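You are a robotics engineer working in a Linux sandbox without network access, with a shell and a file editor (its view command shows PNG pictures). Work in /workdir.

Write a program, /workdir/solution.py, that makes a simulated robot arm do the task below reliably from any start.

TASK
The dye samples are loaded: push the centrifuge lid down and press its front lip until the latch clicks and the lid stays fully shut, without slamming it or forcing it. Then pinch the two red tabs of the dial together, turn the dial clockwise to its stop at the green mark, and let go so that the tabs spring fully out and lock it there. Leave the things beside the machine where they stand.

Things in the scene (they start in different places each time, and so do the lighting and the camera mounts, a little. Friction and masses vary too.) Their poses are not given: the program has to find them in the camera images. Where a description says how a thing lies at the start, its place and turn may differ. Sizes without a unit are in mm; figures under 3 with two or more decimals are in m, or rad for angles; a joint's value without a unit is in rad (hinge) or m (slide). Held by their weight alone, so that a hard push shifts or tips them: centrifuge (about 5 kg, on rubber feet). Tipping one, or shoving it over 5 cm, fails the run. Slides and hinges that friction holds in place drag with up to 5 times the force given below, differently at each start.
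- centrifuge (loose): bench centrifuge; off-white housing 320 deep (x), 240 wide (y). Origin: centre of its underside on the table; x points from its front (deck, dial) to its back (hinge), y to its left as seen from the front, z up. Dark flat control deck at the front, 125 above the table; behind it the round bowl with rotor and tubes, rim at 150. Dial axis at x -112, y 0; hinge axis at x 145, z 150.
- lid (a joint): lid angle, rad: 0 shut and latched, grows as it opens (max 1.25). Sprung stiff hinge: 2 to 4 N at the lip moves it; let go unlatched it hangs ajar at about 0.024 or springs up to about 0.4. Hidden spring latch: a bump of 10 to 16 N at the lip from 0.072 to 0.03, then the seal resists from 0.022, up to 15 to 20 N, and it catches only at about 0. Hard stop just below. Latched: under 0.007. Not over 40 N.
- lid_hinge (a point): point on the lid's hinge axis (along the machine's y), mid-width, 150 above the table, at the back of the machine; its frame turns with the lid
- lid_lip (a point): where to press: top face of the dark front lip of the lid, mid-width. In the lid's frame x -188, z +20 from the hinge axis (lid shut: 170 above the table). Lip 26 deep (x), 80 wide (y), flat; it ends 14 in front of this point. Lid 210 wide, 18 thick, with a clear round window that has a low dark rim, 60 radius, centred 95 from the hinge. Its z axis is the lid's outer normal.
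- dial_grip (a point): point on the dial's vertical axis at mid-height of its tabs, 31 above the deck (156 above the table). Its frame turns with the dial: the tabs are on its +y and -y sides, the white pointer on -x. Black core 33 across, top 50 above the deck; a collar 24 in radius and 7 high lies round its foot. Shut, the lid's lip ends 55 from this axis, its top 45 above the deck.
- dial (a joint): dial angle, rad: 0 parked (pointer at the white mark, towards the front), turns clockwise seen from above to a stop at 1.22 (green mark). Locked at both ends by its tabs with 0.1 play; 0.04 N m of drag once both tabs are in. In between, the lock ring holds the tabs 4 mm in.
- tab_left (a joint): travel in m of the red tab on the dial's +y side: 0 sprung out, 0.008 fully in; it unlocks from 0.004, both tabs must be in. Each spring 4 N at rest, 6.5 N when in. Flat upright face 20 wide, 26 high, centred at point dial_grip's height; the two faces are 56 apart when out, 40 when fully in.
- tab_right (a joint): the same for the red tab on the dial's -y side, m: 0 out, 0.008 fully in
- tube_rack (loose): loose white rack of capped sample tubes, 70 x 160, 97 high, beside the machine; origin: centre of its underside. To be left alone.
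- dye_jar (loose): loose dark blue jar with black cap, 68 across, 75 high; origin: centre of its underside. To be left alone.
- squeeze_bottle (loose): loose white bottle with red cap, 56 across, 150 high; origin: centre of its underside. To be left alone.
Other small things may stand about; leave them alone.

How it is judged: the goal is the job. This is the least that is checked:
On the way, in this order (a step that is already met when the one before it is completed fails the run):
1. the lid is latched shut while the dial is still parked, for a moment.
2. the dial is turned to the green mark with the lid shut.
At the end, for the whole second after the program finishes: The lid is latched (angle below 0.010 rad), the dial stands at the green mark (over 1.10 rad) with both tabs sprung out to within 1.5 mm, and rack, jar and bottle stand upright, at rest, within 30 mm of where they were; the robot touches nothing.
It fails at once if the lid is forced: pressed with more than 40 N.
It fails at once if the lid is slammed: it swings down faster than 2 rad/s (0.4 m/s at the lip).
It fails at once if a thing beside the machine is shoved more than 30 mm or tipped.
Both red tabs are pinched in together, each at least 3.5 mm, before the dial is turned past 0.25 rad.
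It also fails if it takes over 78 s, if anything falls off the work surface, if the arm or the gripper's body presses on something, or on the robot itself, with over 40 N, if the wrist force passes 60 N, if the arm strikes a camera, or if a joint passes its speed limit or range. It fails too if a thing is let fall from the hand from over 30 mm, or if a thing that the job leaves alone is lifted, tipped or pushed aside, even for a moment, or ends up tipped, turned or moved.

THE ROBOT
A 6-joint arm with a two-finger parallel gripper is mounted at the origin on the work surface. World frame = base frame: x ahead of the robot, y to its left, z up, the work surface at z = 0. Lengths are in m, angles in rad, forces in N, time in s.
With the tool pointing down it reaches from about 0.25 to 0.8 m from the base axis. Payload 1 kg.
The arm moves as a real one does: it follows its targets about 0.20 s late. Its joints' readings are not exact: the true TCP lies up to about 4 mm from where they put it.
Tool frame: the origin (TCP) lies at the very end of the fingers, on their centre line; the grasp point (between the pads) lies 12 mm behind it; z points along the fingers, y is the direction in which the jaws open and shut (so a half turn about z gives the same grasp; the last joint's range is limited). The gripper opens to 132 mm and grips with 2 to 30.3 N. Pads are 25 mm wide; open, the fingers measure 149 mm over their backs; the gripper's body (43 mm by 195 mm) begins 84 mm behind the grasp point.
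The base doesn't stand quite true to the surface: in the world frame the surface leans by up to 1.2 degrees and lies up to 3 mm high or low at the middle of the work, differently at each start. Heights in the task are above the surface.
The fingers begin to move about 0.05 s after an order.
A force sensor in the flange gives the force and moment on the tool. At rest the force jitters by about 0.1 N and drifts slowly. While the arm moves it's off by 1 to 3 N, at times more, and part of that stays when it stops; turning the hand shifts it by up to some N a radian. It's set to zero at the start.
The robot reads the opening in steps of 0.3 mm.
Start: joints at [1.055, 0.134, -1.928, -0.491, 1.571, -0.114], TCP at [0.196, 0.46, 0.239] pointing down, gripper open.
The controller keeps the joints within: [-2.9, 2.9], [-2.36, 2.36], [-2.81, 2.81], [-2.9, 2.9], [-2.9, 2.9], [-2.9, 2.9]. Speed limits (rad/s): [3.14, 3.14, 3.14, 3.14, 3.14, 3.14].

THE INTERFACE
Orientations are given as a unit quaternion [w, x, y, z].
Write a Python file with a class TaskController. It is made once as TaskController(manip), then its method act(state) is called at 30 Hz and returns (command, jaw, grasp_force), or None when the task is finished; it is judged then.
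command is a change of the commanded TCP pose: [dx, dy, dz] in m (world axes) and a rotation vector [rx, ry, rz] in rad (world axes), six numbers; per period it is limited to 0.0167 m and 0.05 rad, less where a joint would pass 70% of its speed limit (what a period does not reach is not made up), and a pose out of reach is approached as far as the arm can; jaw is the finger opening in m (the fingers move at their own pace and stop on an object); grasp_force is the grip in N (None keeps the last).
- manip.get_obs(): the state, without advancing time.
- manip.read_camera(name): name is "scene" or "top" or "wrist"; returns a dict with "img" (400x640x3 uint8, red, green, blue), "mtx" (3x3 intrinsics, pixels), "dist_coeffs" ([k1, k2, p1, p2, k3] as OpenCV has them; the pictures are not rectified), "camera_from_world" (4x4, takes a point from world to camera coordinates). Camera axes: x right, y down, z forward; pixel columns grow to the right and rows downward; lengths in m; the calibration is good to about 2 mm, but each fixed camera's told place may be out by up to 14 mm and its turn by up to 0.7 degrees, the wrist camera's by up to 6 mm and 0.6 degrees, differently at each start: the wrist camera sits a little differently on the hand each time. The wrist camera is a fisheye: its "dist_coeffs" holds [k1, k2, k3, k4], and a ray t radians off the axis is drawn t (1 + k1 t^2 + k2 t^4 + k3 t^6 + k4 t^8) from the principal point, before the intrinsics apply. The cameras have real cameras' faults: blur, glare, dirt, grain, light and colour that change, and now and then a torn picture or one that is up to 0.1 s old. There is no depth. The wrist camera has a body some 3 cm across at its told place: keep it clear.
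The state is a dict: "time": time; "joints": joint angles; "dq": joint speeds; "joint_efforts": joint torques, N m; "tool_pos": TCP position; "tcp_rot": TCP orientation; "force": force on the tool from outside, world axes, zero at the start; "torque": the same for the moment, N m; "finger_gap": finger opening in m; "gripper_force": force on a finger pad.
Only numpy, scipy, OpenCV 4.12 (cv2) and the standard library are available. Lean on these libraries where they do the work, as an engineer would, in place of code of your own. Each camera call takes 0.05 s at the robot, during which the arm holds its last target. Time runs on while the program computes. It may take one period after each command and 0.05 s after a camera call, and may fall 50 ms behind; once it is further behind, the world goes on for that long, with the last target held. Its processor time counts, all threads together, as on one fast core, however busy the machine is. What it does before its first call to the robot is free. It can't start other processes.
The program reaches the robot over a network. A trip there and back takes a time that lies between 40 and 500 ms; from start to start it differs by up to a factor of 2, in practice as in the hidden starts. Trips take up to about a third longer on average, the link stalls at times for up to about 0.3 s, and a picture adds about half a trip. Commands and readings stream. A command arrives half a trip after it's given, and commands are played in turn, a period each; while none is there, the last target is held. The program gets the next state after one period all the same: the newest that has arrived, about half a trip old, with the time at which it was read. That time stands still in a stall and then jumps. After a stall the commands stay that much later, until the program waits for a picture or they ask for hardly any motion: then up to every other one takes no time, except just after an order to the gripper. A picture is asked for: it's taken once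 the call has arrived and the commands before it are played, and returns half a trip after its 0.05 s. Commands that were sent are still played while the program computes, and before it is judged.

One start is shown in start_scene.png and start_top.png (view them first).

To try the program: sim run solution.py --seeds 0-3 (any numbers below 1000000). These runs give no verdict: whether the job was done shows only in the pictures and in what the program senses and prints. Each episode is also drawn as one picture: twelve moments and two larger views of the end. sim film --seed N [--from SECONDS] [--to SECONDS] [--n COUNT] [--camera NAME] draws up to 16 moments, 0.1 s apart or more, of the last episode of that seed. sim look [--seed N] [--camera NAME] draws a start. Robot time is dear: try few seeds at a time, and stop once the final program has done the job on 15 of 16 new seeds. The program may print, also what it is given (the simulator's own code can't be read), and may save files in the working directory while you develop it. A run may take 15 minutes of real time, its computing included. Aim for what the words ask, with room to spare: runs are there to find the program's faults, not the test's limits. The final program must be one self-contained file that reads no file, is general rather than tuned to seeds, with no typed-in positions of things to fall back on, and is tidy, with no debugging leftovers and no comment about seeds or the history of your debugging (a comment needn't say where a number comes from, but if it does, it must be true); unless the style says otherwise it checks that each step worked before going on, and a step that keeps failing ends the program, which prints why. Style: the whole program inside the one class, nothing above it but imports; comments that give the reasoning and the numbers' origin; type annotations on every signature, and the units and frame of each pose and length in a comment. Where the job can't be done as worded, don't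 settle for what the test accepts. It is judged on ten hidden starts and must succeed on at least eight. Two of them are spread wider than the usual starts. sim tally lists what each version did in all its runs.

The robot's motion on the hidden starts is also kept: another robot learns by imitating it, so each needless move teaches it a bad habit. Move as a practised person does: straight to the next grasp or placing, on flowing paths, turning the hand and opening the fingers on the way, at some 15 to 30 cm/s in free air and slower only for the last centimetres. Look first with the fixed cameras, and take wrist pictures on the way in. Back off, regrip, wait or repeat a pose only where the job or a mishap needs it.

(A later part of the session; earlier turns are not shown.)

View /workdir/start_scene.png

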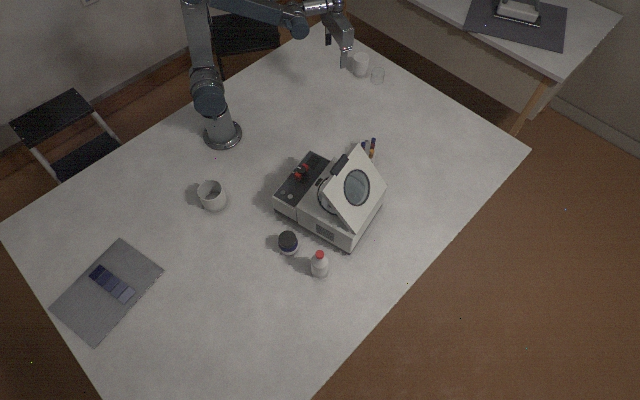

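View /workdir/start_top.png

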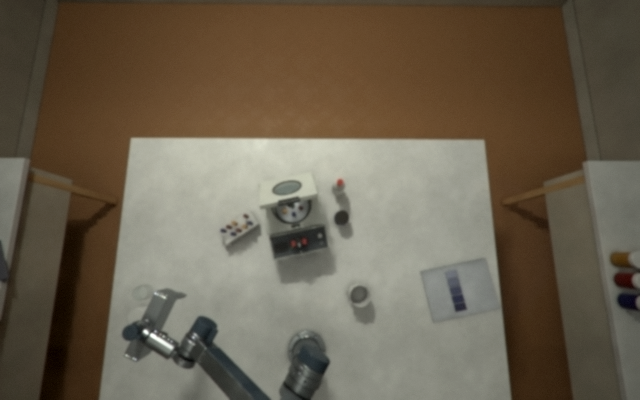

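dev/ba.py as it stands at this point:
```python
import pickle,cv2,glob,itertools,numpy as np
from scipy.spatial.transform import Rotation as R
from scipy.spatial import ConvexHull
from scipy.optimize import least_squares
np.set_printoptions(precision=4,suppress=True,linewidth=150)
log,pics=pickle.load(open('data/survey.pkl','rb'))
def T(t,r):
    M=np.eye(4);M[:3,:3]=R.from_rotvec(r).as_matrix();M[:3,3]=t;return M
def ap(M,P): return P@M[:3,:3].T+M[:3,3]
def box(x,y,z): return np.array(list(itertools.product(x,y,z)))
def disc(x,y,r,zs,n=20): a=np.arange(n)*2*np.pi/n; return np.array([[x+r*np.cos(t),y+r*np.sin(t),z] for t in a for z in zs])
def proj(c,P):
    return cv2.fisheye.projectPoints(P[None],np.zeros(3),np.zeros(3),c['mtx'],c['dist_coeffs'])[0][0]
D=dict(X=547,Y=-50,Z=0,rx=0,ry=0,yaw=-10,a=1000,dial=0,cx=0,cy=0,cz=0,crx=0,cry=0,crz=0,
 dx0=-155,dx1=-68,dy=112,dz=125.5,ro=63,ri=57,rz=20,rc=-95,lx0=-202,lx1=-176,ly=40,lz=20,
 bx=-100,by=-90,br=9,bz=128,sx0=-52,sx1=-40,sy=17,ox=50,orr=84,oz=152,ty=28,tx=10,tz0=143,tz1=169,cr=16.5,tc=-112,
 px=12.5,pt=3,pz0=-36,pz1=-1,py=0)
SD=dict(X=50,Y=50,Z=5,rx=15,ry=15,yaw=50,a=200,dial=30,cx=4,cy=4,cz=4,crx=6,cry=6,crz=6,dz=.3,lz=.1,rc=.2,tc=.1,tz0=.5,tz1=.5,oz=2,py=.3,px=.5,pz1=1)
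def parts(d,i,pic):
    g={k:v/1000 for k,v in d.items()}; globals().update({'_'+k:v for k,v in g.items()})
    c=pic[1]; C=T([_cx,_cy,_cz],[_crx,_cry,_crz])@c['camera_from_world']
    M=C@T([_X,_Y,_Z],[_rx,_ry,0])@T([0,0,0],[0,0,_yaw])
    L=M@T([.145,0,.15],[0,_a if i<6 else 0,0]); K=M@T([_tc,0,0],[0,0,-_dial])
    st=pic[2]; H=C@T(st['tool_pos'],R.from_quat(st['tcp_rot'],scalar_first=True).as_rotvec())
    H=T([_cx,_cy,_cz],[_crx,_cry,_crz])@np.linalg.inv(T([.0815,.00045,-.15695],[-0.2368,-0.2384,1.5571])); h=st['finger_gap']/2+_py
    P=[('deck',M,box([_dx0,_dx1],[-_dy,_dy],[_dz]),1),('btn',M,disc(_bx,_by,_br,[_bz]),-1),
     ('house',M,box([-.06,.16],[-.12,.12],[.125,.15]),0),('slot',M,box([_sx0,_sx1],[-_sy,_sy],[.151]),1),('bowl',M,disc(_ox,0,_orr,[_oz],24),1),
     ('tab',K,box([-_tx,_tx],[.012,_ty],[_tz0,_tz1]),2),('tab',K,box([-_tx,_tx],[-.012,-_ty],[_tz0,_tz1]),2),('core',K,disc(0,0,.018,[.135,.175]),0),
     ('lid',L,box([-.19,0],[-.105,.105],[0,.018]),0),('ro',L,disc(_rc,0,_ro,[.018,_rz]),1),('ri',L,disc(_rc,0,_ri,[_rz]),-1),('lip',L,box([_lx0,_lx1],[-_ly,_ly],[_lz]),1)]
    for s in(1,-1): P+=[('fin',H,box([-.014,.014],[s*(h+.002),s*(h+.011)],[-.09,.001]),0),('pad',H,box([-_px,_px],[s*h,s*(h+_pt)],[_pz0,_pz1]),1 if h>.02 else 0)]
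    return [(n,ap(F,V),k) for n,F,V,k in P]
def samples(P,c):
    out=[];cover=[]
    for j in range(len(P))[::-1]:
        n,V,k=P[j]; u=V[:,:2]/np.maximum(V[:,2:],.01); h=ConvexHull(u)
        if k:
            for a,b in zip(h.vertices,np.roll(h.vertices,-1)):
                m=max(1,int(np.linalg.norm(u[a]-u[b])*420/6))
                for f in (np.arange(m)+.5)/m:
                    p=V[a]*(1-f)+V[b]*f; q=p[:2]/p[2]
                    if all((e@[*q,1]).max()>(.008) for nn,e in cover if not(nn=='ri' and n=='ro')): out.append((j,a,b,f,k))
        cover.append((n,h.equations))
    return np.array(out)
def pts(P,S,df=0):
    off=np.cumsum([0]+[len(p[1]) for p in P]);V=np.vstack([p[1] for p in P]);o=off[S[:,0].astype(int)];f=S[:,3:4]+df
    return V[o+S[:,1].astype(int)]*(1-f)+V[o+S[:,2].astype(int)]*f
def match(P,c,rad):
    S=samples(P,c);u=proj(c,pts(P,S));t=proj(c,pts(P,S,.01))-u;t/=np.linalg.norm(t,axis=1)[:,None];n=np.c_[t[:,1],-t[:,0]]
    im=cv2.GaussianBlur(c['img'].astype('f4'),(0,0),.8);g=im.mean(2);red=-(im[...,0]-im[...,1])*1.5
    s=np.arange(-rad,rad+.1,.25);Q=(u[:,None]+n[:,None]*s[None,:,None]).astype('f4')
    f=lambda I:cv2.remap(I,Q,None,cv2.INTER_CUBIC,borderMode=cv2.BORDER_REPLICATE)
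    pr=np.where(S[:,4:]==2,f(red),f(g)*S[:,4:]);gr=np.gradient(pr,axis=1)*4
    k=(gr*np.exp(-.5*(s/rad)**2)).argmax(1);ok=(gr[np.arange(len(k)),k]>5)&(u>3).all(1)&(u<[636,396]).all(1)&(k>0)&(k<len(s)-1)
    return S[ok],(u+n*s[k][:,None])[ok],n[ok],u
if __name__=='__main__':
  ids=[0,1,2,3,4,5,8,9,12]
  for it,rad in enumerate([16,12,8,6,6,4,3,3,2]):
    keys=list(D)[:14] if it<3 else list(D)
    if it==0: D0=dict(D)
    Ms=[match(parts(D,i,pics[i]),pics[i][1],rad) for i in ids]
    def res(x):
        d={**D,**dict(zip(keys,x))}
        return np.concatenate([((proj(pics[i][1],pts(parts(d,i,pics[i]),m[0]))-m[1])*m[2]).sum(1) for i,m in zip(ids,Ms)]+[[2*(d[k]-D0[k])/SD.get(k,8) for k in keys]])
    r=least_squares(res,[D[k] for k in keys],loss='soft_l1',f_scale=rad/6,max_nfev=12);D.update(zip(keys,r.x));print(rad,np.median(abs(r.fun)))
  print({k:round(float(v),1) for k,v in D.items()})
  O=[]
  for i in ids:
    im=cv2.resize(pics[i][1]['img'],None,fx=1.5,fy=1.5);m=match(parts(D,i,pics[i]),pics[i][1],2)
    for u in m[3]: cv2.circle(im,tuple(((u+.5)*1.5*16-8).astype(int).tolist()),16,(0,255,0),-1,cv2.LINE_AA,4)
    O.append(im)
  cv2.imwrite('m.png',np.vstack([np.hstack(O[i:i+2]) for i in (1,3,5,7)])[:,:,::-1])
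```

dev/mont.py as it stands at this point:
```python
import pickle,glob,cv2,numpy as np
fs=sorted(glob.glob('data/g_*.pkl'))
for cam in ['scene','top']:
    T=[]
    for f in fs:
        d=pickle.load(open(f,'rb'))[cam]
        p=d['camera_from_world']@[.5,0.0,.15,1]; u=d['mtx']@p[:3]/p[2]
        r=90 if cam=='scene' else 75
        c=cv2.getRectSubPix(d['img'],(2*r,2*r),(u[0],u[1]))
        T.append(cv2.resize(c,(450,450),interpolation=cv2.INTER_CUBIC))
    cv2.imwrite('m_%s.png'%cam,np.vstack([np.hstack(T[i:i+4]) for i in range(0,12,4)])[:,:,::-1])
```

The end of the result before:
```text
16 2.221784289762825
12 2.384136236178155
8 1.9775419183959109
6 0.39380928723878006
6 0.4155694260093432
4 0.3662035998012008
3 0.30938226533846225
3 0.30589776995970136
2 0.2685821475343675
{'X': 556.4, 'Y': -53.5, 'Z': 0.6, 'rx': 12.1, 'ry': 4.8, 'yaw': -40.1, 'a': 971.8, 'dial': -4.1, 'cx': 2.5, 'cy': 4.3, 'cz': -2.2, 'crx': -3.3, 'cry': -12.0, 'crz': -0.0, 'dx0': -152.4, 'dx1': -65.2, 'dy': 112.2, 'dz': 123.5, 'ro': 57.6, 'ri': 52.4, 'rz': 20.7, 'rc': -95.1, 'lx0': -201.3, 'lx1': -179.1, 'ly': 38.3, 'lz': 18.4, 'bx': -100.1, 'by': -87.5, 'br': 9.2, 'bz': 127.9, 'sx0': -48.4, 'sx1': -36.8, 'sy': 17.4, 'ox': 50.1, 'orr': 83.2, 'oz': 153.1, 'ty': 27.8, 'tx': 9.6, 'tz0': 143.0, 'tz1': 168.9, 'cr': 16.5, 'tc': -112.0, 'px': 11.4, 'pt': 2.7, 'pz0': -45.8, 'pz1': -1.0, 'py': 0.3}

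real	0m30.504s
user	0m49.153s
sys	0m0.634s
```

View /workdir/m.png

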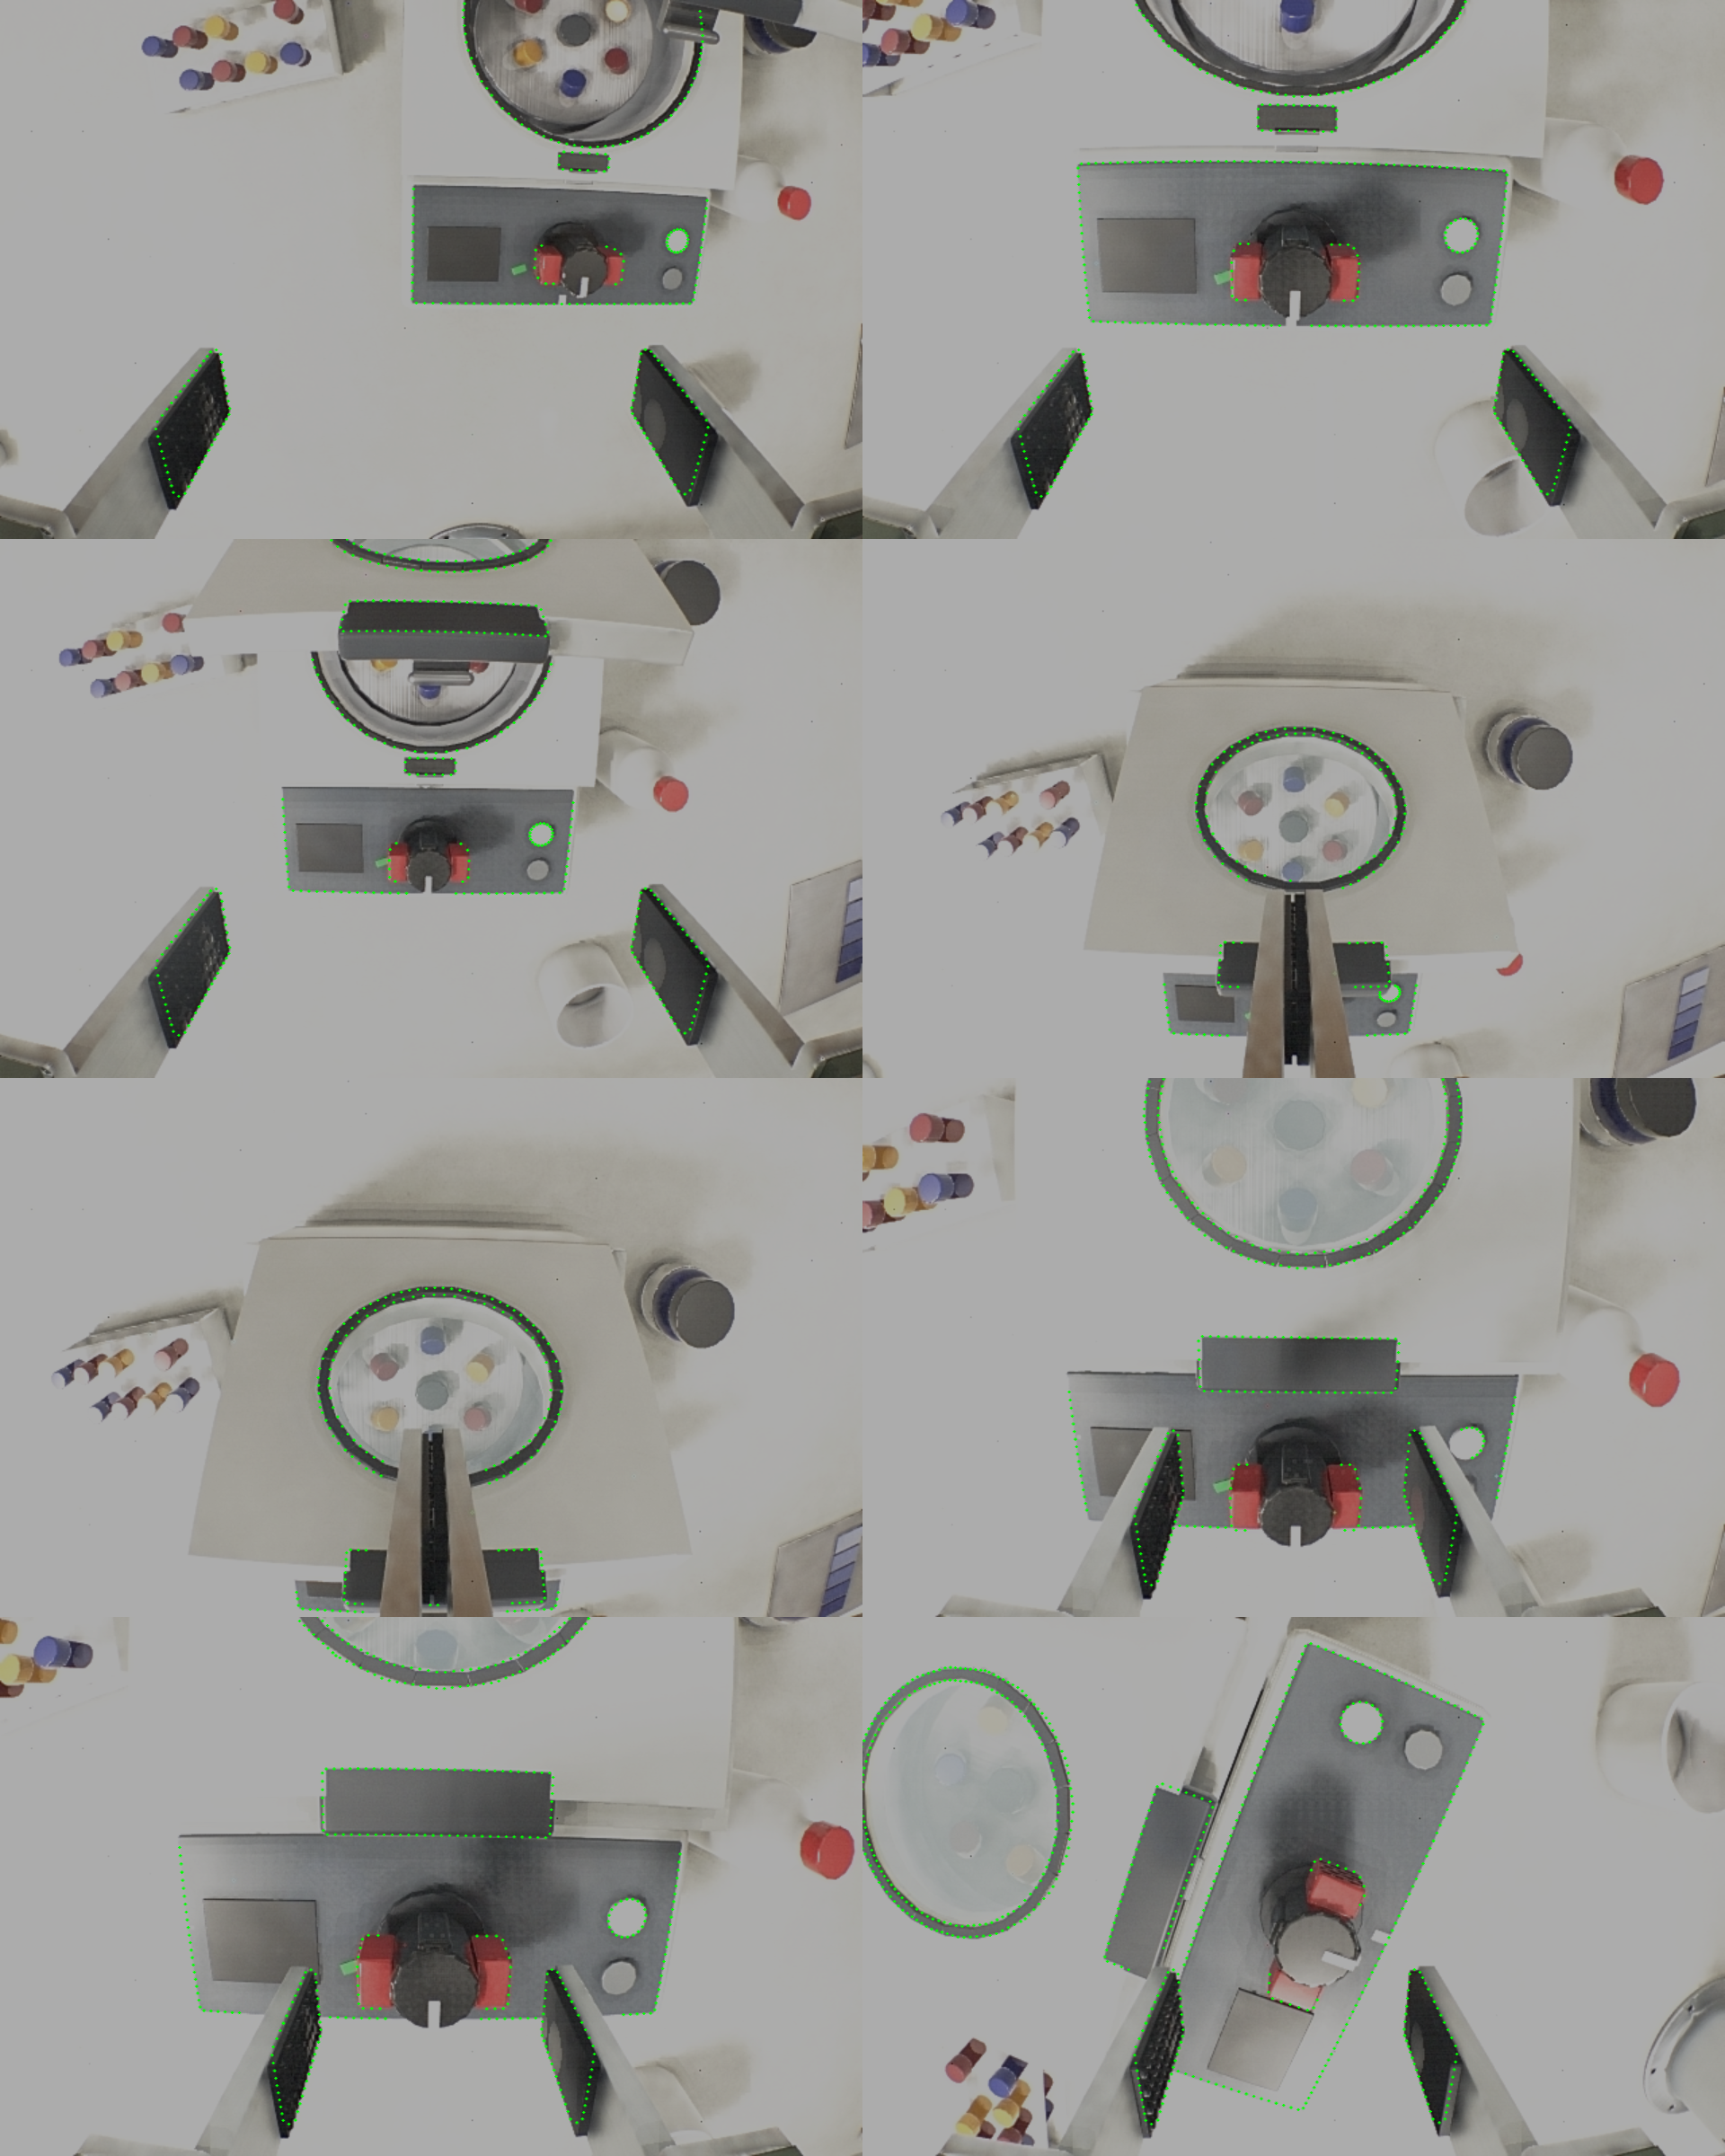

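```bash
cd /workdir; python3 - <<'E'
s=open('dev/ba.py').read()
s=s.replace("def disc(x,y,r,zs,n=20): a=np.arange(n)*2*np.pi/n","def disc(x,y,r,zs,n=18): a=(np.arange(n)+.5)*2*np.pi/n")
s=s.replace("X=547,Y=-50,Z=0,rx=0,ry=0,yaw=-10,a=1000,dial=0,cx=0,cy=0,cz=0,crx=0,cry=0,crz=0,","X=556,Y=-53.5,Z=0,rx=0,ry=0,yaw=-40,a=972,dial=0,cx=2,cy=3,cz=-1,crx=0,cry=-5,crz=0,mx=0,my=0,myaw=0,a2=0,")
s=s.replace("dx0=-155,dx1=-68,dy=112,dz=125.5,ro=63,ri=57,rz=20,rc=-95,lx0=-202,lx1=-176,ly=40,lz=20","dx0=-152,dx1=-66,dy=112,dz=125,ro=58,ri=52,rz=20,rc=-95,lx0=-202,lx1=-178,ly=38,lz=20,lb=4,ly2=40")
s=s.replace("by=-90","by=-88").replace("sx0=-52,sx1=-40","sx0=-48,sx1=-37").replace("px=12.5,pt=3,pz0=-36","px=12,pt=3,pz0=-49").replace("px=.5","px=2,a2=2,mx=2,my=2").replace("dz=.3,lz=.1","dz=.2,lz=.05")
s=s.replace("@T([0,0,0],[0,0,_yaw])","@T([_mx*(i>6),_my*(i>6),0],[0,0,_yaw+_myaw*(i>6)])").replace("_a if i<6 else 0","_a if i<6 else _a2")
s=s.replace("box([_lx0,_lx1],[-_ly,_ly],[_lz]),1)","np.vstack([box([_lx0+.002,_lx1],[-_ly,_ly],[.018,_lz]),box([_lx0,-.188],[-_ly2,_ly2],[_lb,.018])]),1)")
s=s.replace("disc(_rc,0,_ri,[_rz])","disc(_rc,0,_ri,[_rz-.001])").replace("[-.06,.16]","[-.052,.16]")
s=s.replace("[16,12,8,6,6,4,3,3,2]","[8,6,5,4,3,3,2]").replace("if it<3","if it<1")
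open('dev/ba.py','w').write(s)
E
python3 dev/ba.py
cat > dev/pads.py <<'E'
import sys; sys.path.insert(0,'dev')
from ba import *
G=[pickle.load(open(f,'rb')) for f in sorted(glob.glob('data/g_*.pkl'))]
ps=[('w',g['wrist'],g['st']) for g in G]
ck=['cx','cy','cz','crx','cry','crz'];gk=['px','pt','pz0','pz1','py']
X=np.zeros((12,6));g=np.array([12,3,-49,-1,0.])
dd=lambda X,g,j:{**D,**dict(zip(ck,X[j])),**dict(zip(gk,g))}
pp=lambda X,g,j:parts(dd(X,g,j),0,ps[j])[-4:]
for it,rad in enumerate([16,12,8,5,4,3,2]):
    Ms=[match(pp(X,g,j),ps[j][1],rad) for j in range(12)]
    def res(x):
        X=x[:72].reshape(12,6);g=x[72:]
        return np.concatenate([((proj(ps[j][1],pts(pp(X,g,j),m[0]))-m[1])*m[2]).sum(1) for j,m in enumerate(Ms)]+[(X/[3,3,3,5,5,5]).ravel()*.7,(g-[12,3,-49,-1,0])/[2,2,5,3,1]*(30 if it<3 else 1)])
    r=least_squares(res,np.r_[X.ravel(),g],loss='soft_l1',f_scale=max(1,rad/6),max_nfev=6);X=r.x[:72].reshape(12,6);g=r.x[72:];print(g,np.median(abs(r.fun)))
print(X,X.mean(0))
O=[]
for j in range(6):
    im=cv2.resize(ps[j][1]['img'],None,fx=4,fy=4,interpolation=cv2.INTER_CUBIC);m=match(pp(X,g,j),ps[j][1],2)
    for u in m[3]: cv2.circle(im,tuple(((u+.5)*4*16-8).astype(int).tolist()),24,(0,255,0),-1,cv2.LINE_AA,4)
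    O.append(np.hstack([im[940:1540,380:700],im[940:1540,1820:2140]]))
cv2.imwrite('m2.png',np.vstack([np.hstack(O[:3]),np.hstack(O[3:])])[:,:,::-1])
E
python3 dev/pads.py
```

View /workdir/m2.png

```text
8 0.8880601652502563
6 0.39265102797079454
5 0.3647532663672854
4 0.29648613670278373
3 0.2959751712472047
3 0.2760953276444615
2 0.2629664301977535
{'X': 556.7, 'Y': -53.1, 'Z': -0.5, 'rx': 13.4, 'ry': 0.6, 'yaw': -39.7, 'a': 972.8, 'dial': -1.2, 'cx': 2.5, 'cy': 4.1, 'cz': -2.2, 'crx': -4.2, 'cry': -11.8, 'crz': 0.4, 'mx': -0.1, 'my': -0.1, 'myaw': 0.2, 'a2': 11.3, 'dx0': -152.3, 'dx1': -64.8, 'dy': 112.3, 'dz': 124.5, 'ro': 57.3, 'ri': 52.4, 'rz': 22.1, 'rc': -95.0, 'lx0': -200.7, 'lx1': -178.9, 'ly': 36.2, 'lz': 19.7, 'lb': 6.2, 'ly2': 39.1, 'bx': -99.7, 'by': -87.3, 'br': 9.3, 'bz': 129.7, 'sx0': -48.1, 'sx1': -36.5, 'sy': 17.5, 'ox': 50.5, 'orr': 83.3, 'oz': 153.7, 'ty': 27.7, 'tx': 9.7, 'tz0': 143.1, 'tz1': 169.0, 'cr': 16.5, 'tc': -112.0, 'px': 11.4, 'pt': 2.7, 'pz0': -51.3, 'pz1': -1.0, 'py': 0.2}
[ 11.9752   5.5069 -45.2968   0.3105   0.7806] 1.7152082845411687
[ 12.654    4.7892 -49.1325  -3.1776  -0.467 ] 1.1726169152320867
[ 13.3147   4.1859 -48.7691  -1.3759   0.0886] 0.8088177292509062
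[ 14.201    3.0947 -49.6332   0.1726   0.6802] 0.4667174895958011
[ 14.4697   2.7592 -51.6016  -1.0708   0.7345] 0.42736929649824595
[ 14.5186   2.6828 -51.4272  -0.7274   0.8043] 0.37499034180107377
[ 14.4978   2.723  -51.5024  -0.8646   0.7615] 0.30425776585142716
[[  3.4244   1.0917  -1.6619  -7.6774 -16.597    0.523 ]
 [  0.2596   1.5328   1.3729  -7.3743  -2.7602   6.4499]
 [ -3.6092  -0.0614  -0.9132  -8.8239 -10.5717  -2.0312]
 [  0.6216  -4.3796   3.4176  -5.4658 -10.855   -2.2875]
 [  1.7573  -2.1456  -3.2725  -8.7682 -15.694    3.6533]
 [  1.5922  -6.4091   0.6055  -3.4179  -6.8192   6.8979]
 [  2.5191  -1.3319  -4.8744 -10.3259 -11.0606   0.8155]
 [ -1.2684  -1.9459  -2.0867  -8.9884  -8.8897  -0.6044]
 [ -1.7972  -0.7946  -1.4525  -8.514   -7.0299   8.1399]
 [  2.5319  -1.3198  -2.4082  -3.1135  -6.9008   4.0992]
 [ -2.4279   0.2007   3.0444  -7.0665 -15.5531   0.2555]
 [  1.5584   1.2103   2.4855  -9.8447  -3.4082   8.0375]] [ 0.4302 -1.196  -0.4786 -7.4484 -9.6783  2.829 ]
```

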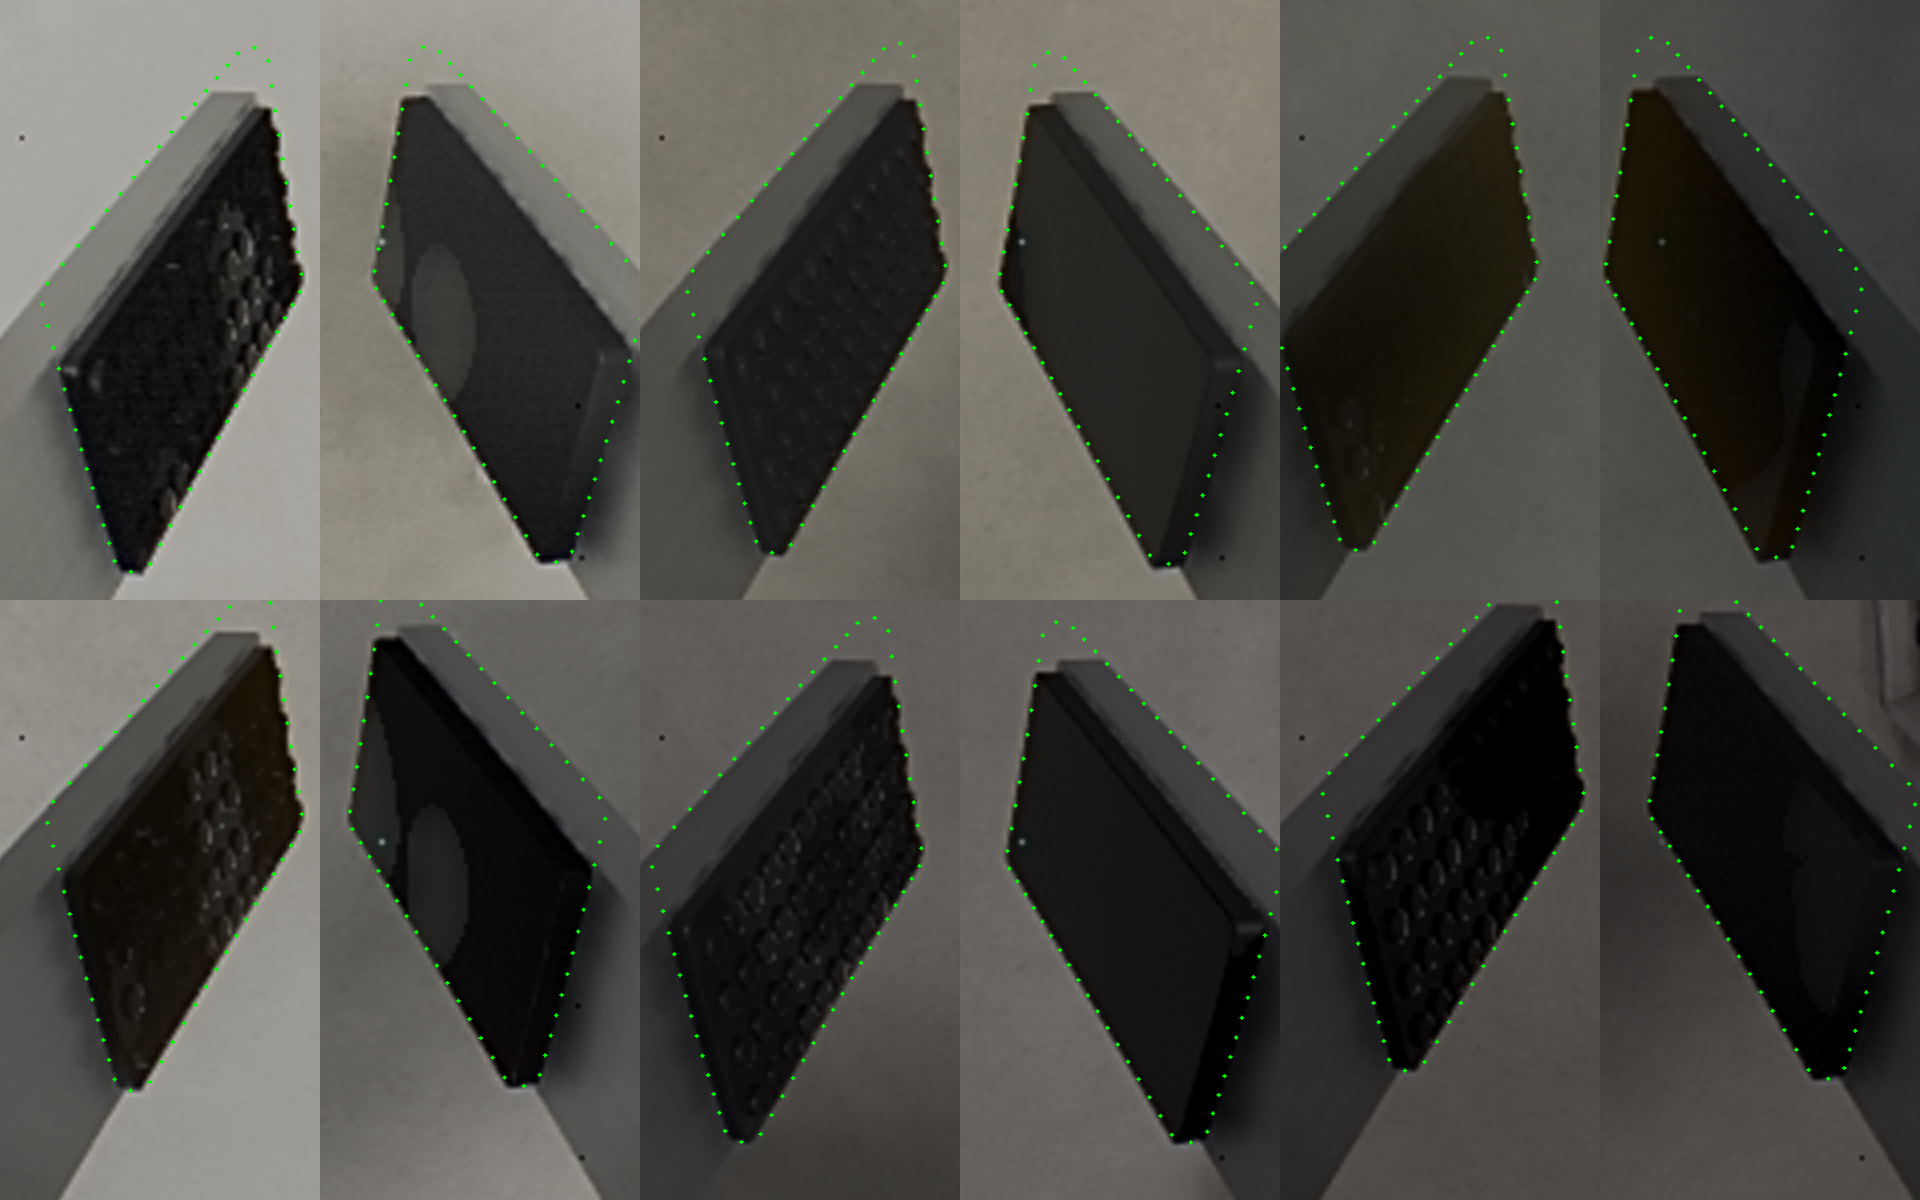

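```bash
cd /workdir; python3 - <<'E'
s=open('dev/ba.py').read()
s=s.replace("k=(gr*np.exp(-.5*(s/rad)**2)).argmax(1);","pk=(gr>=np.roll(gr,1,1))&(gr>=np.roll(gr,-1,1));k=(pk*gr/(f(g)+10)*np.exp(-.5*(s/rad)**2)).argmax(1);").replace("len(k)),k]>5)","len(k)),k]>2.5)")
s=s.replace("box([-_px,_px],[s*h,s*(h+_pt)]","box([-_px,_px],[s*(h+s*_pa),s*(h+_pt)]").replace("py=0)","py=0,pa=0)").replace("py=.3,","py=.3,pa=.3,").replace("px=12,pt=3,pz0=-49","px=11.4,pt=2.7,pz0=-51")
open('dev/ba.py','w').write(s)
s=open('dev/pads.py').read()
s=s.replace("'py']","'py','pa']").replace("[12,3,-49,-1,0.]","[11.4,2.7,-51,-1,0.,0]").replace("[12,3,-49,-1,0])/[2,2,5,3,1]","[11.4,2.7,-51,-1,0,0])/[1,2,5,1,.5,.5]")
open('dev/pads.py','w').write(s)
E
python3 dev/ba.py | tail -1 & python3 dev/pads.py; wait
```

View /workdir/m2.png

```text
{'X': 556.6, 'Y': -53.2, 'Z': -0.5, 'rx': 12.1, 'ry': 2.9, 'yaw': -41.0, 'a': 969.9, 'dial': -11.9, 'cx': 2.8, 'cy': 4.2, 'cz': -2.3, 'crx': -4.4, 'cry': -12.1, 'crz': -1.5, 'mx': -0.1, 'my': -0.2, 'myaw': -0.1, 'a2': 10.3, 'dx0': -152.4, 'dx1': -64.9, 'dy': 112.4, 'dz': 123.9, 'ro': 57.4, 'ri': 52.6, 'rz': 22.0, 'rc': -95.0, 'lx0': -200.8, 'lx1': -179.2, 'ly': 36.2, 'lz': 19.6, 'lb': 6.2, 'ly2': 39.0, 'bx': -99.9, 'by': -87.5, 'br': 9.4, 'bz': 128.9, 'sx0': -48.2, 'sx1': -36.8, 'sy': 17.5, 'ox': 50.3, 'orr': 83.1, 'oz': 154.2, 'ty': 27.8, 'tx': 9.5, 'tz0': 143.1, 'tz1': 169.1, 'cr': 16.5, 'tc': -112.0, 'px': 11.1, 'pt': 2.6, 'pz0': -51.2, 'pz1': -1.1, 'py': 0.3, 'pa': -0.5}
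[ 11.096    2.5461 -50.2788  -1.042   -0.2321  -0.5854] 0.5602937416368738
[ 11.2107   2.5522 -50.6242  -0.9652  -0.1314  -0.5433] 0.3623614210200575
[ 11.2356   2.6469 -50.8521  -0.9649   0.2848  -0.5708] 0.28526388414537845
[ 11.1412   2.7375 -51.684   -1.8596   0.1063  -0.6395] 0.2399003308719485
[ 11.1611   2.7155 -51.6568  -1.8664   0.1083  -0.6267] 0.23401086584139158
[ 11.1478   2.7606 -51.5988  -1.8764   0.1045  -0.6208] 0.23710821400388085
[ 11.1573   2.7465 -51.6148  -1.8587   0.106   -0.6148] 0.23433401074040167
[[ 1.6831  4.1757 -1.9314 -3.8211 -6.8911 -6.4751]
 [-0.7925  4.9624  0.7804 -1.8601  4.5382  3.6753]
 [-4.929   3.3479 -1.3295 -2.5526 -1.8914 -4.4233]
 [-1.1256 -1.6752  3.2399 -4.0347 -0.8659 -7.8546]
 [-0.2708  0.9769 -3.5506 -4.3225 -4.4607 -2.734 ]
 [ 0.6829 -3.4134  0.1407  0.5804 -0.7451  3.0813]
 [ 0.8456  2.3708 -5.3405 -1.1338 -1.7327 -4.7705]
 [-3.4143  0.5921 -2.2309 -8.1742  3.1779 -6.6642]
 [-3.303   2.4118 -1.9068 -3.2094  2.5142  4.2686]
 [ 1.2605  1.8226 -2.7207  1.0963  0.9633 -0.7156]
 [-4.7217  3.5861  2.6827 -1.1074 -2.1964 -5.8098]
 [-0.2096  4.6806  2.1621 -4.2101  6.6828  2.2037]] [-1.1912  1.9865 -0.8337 -2.7291 -0.0756 -2.1849]
```

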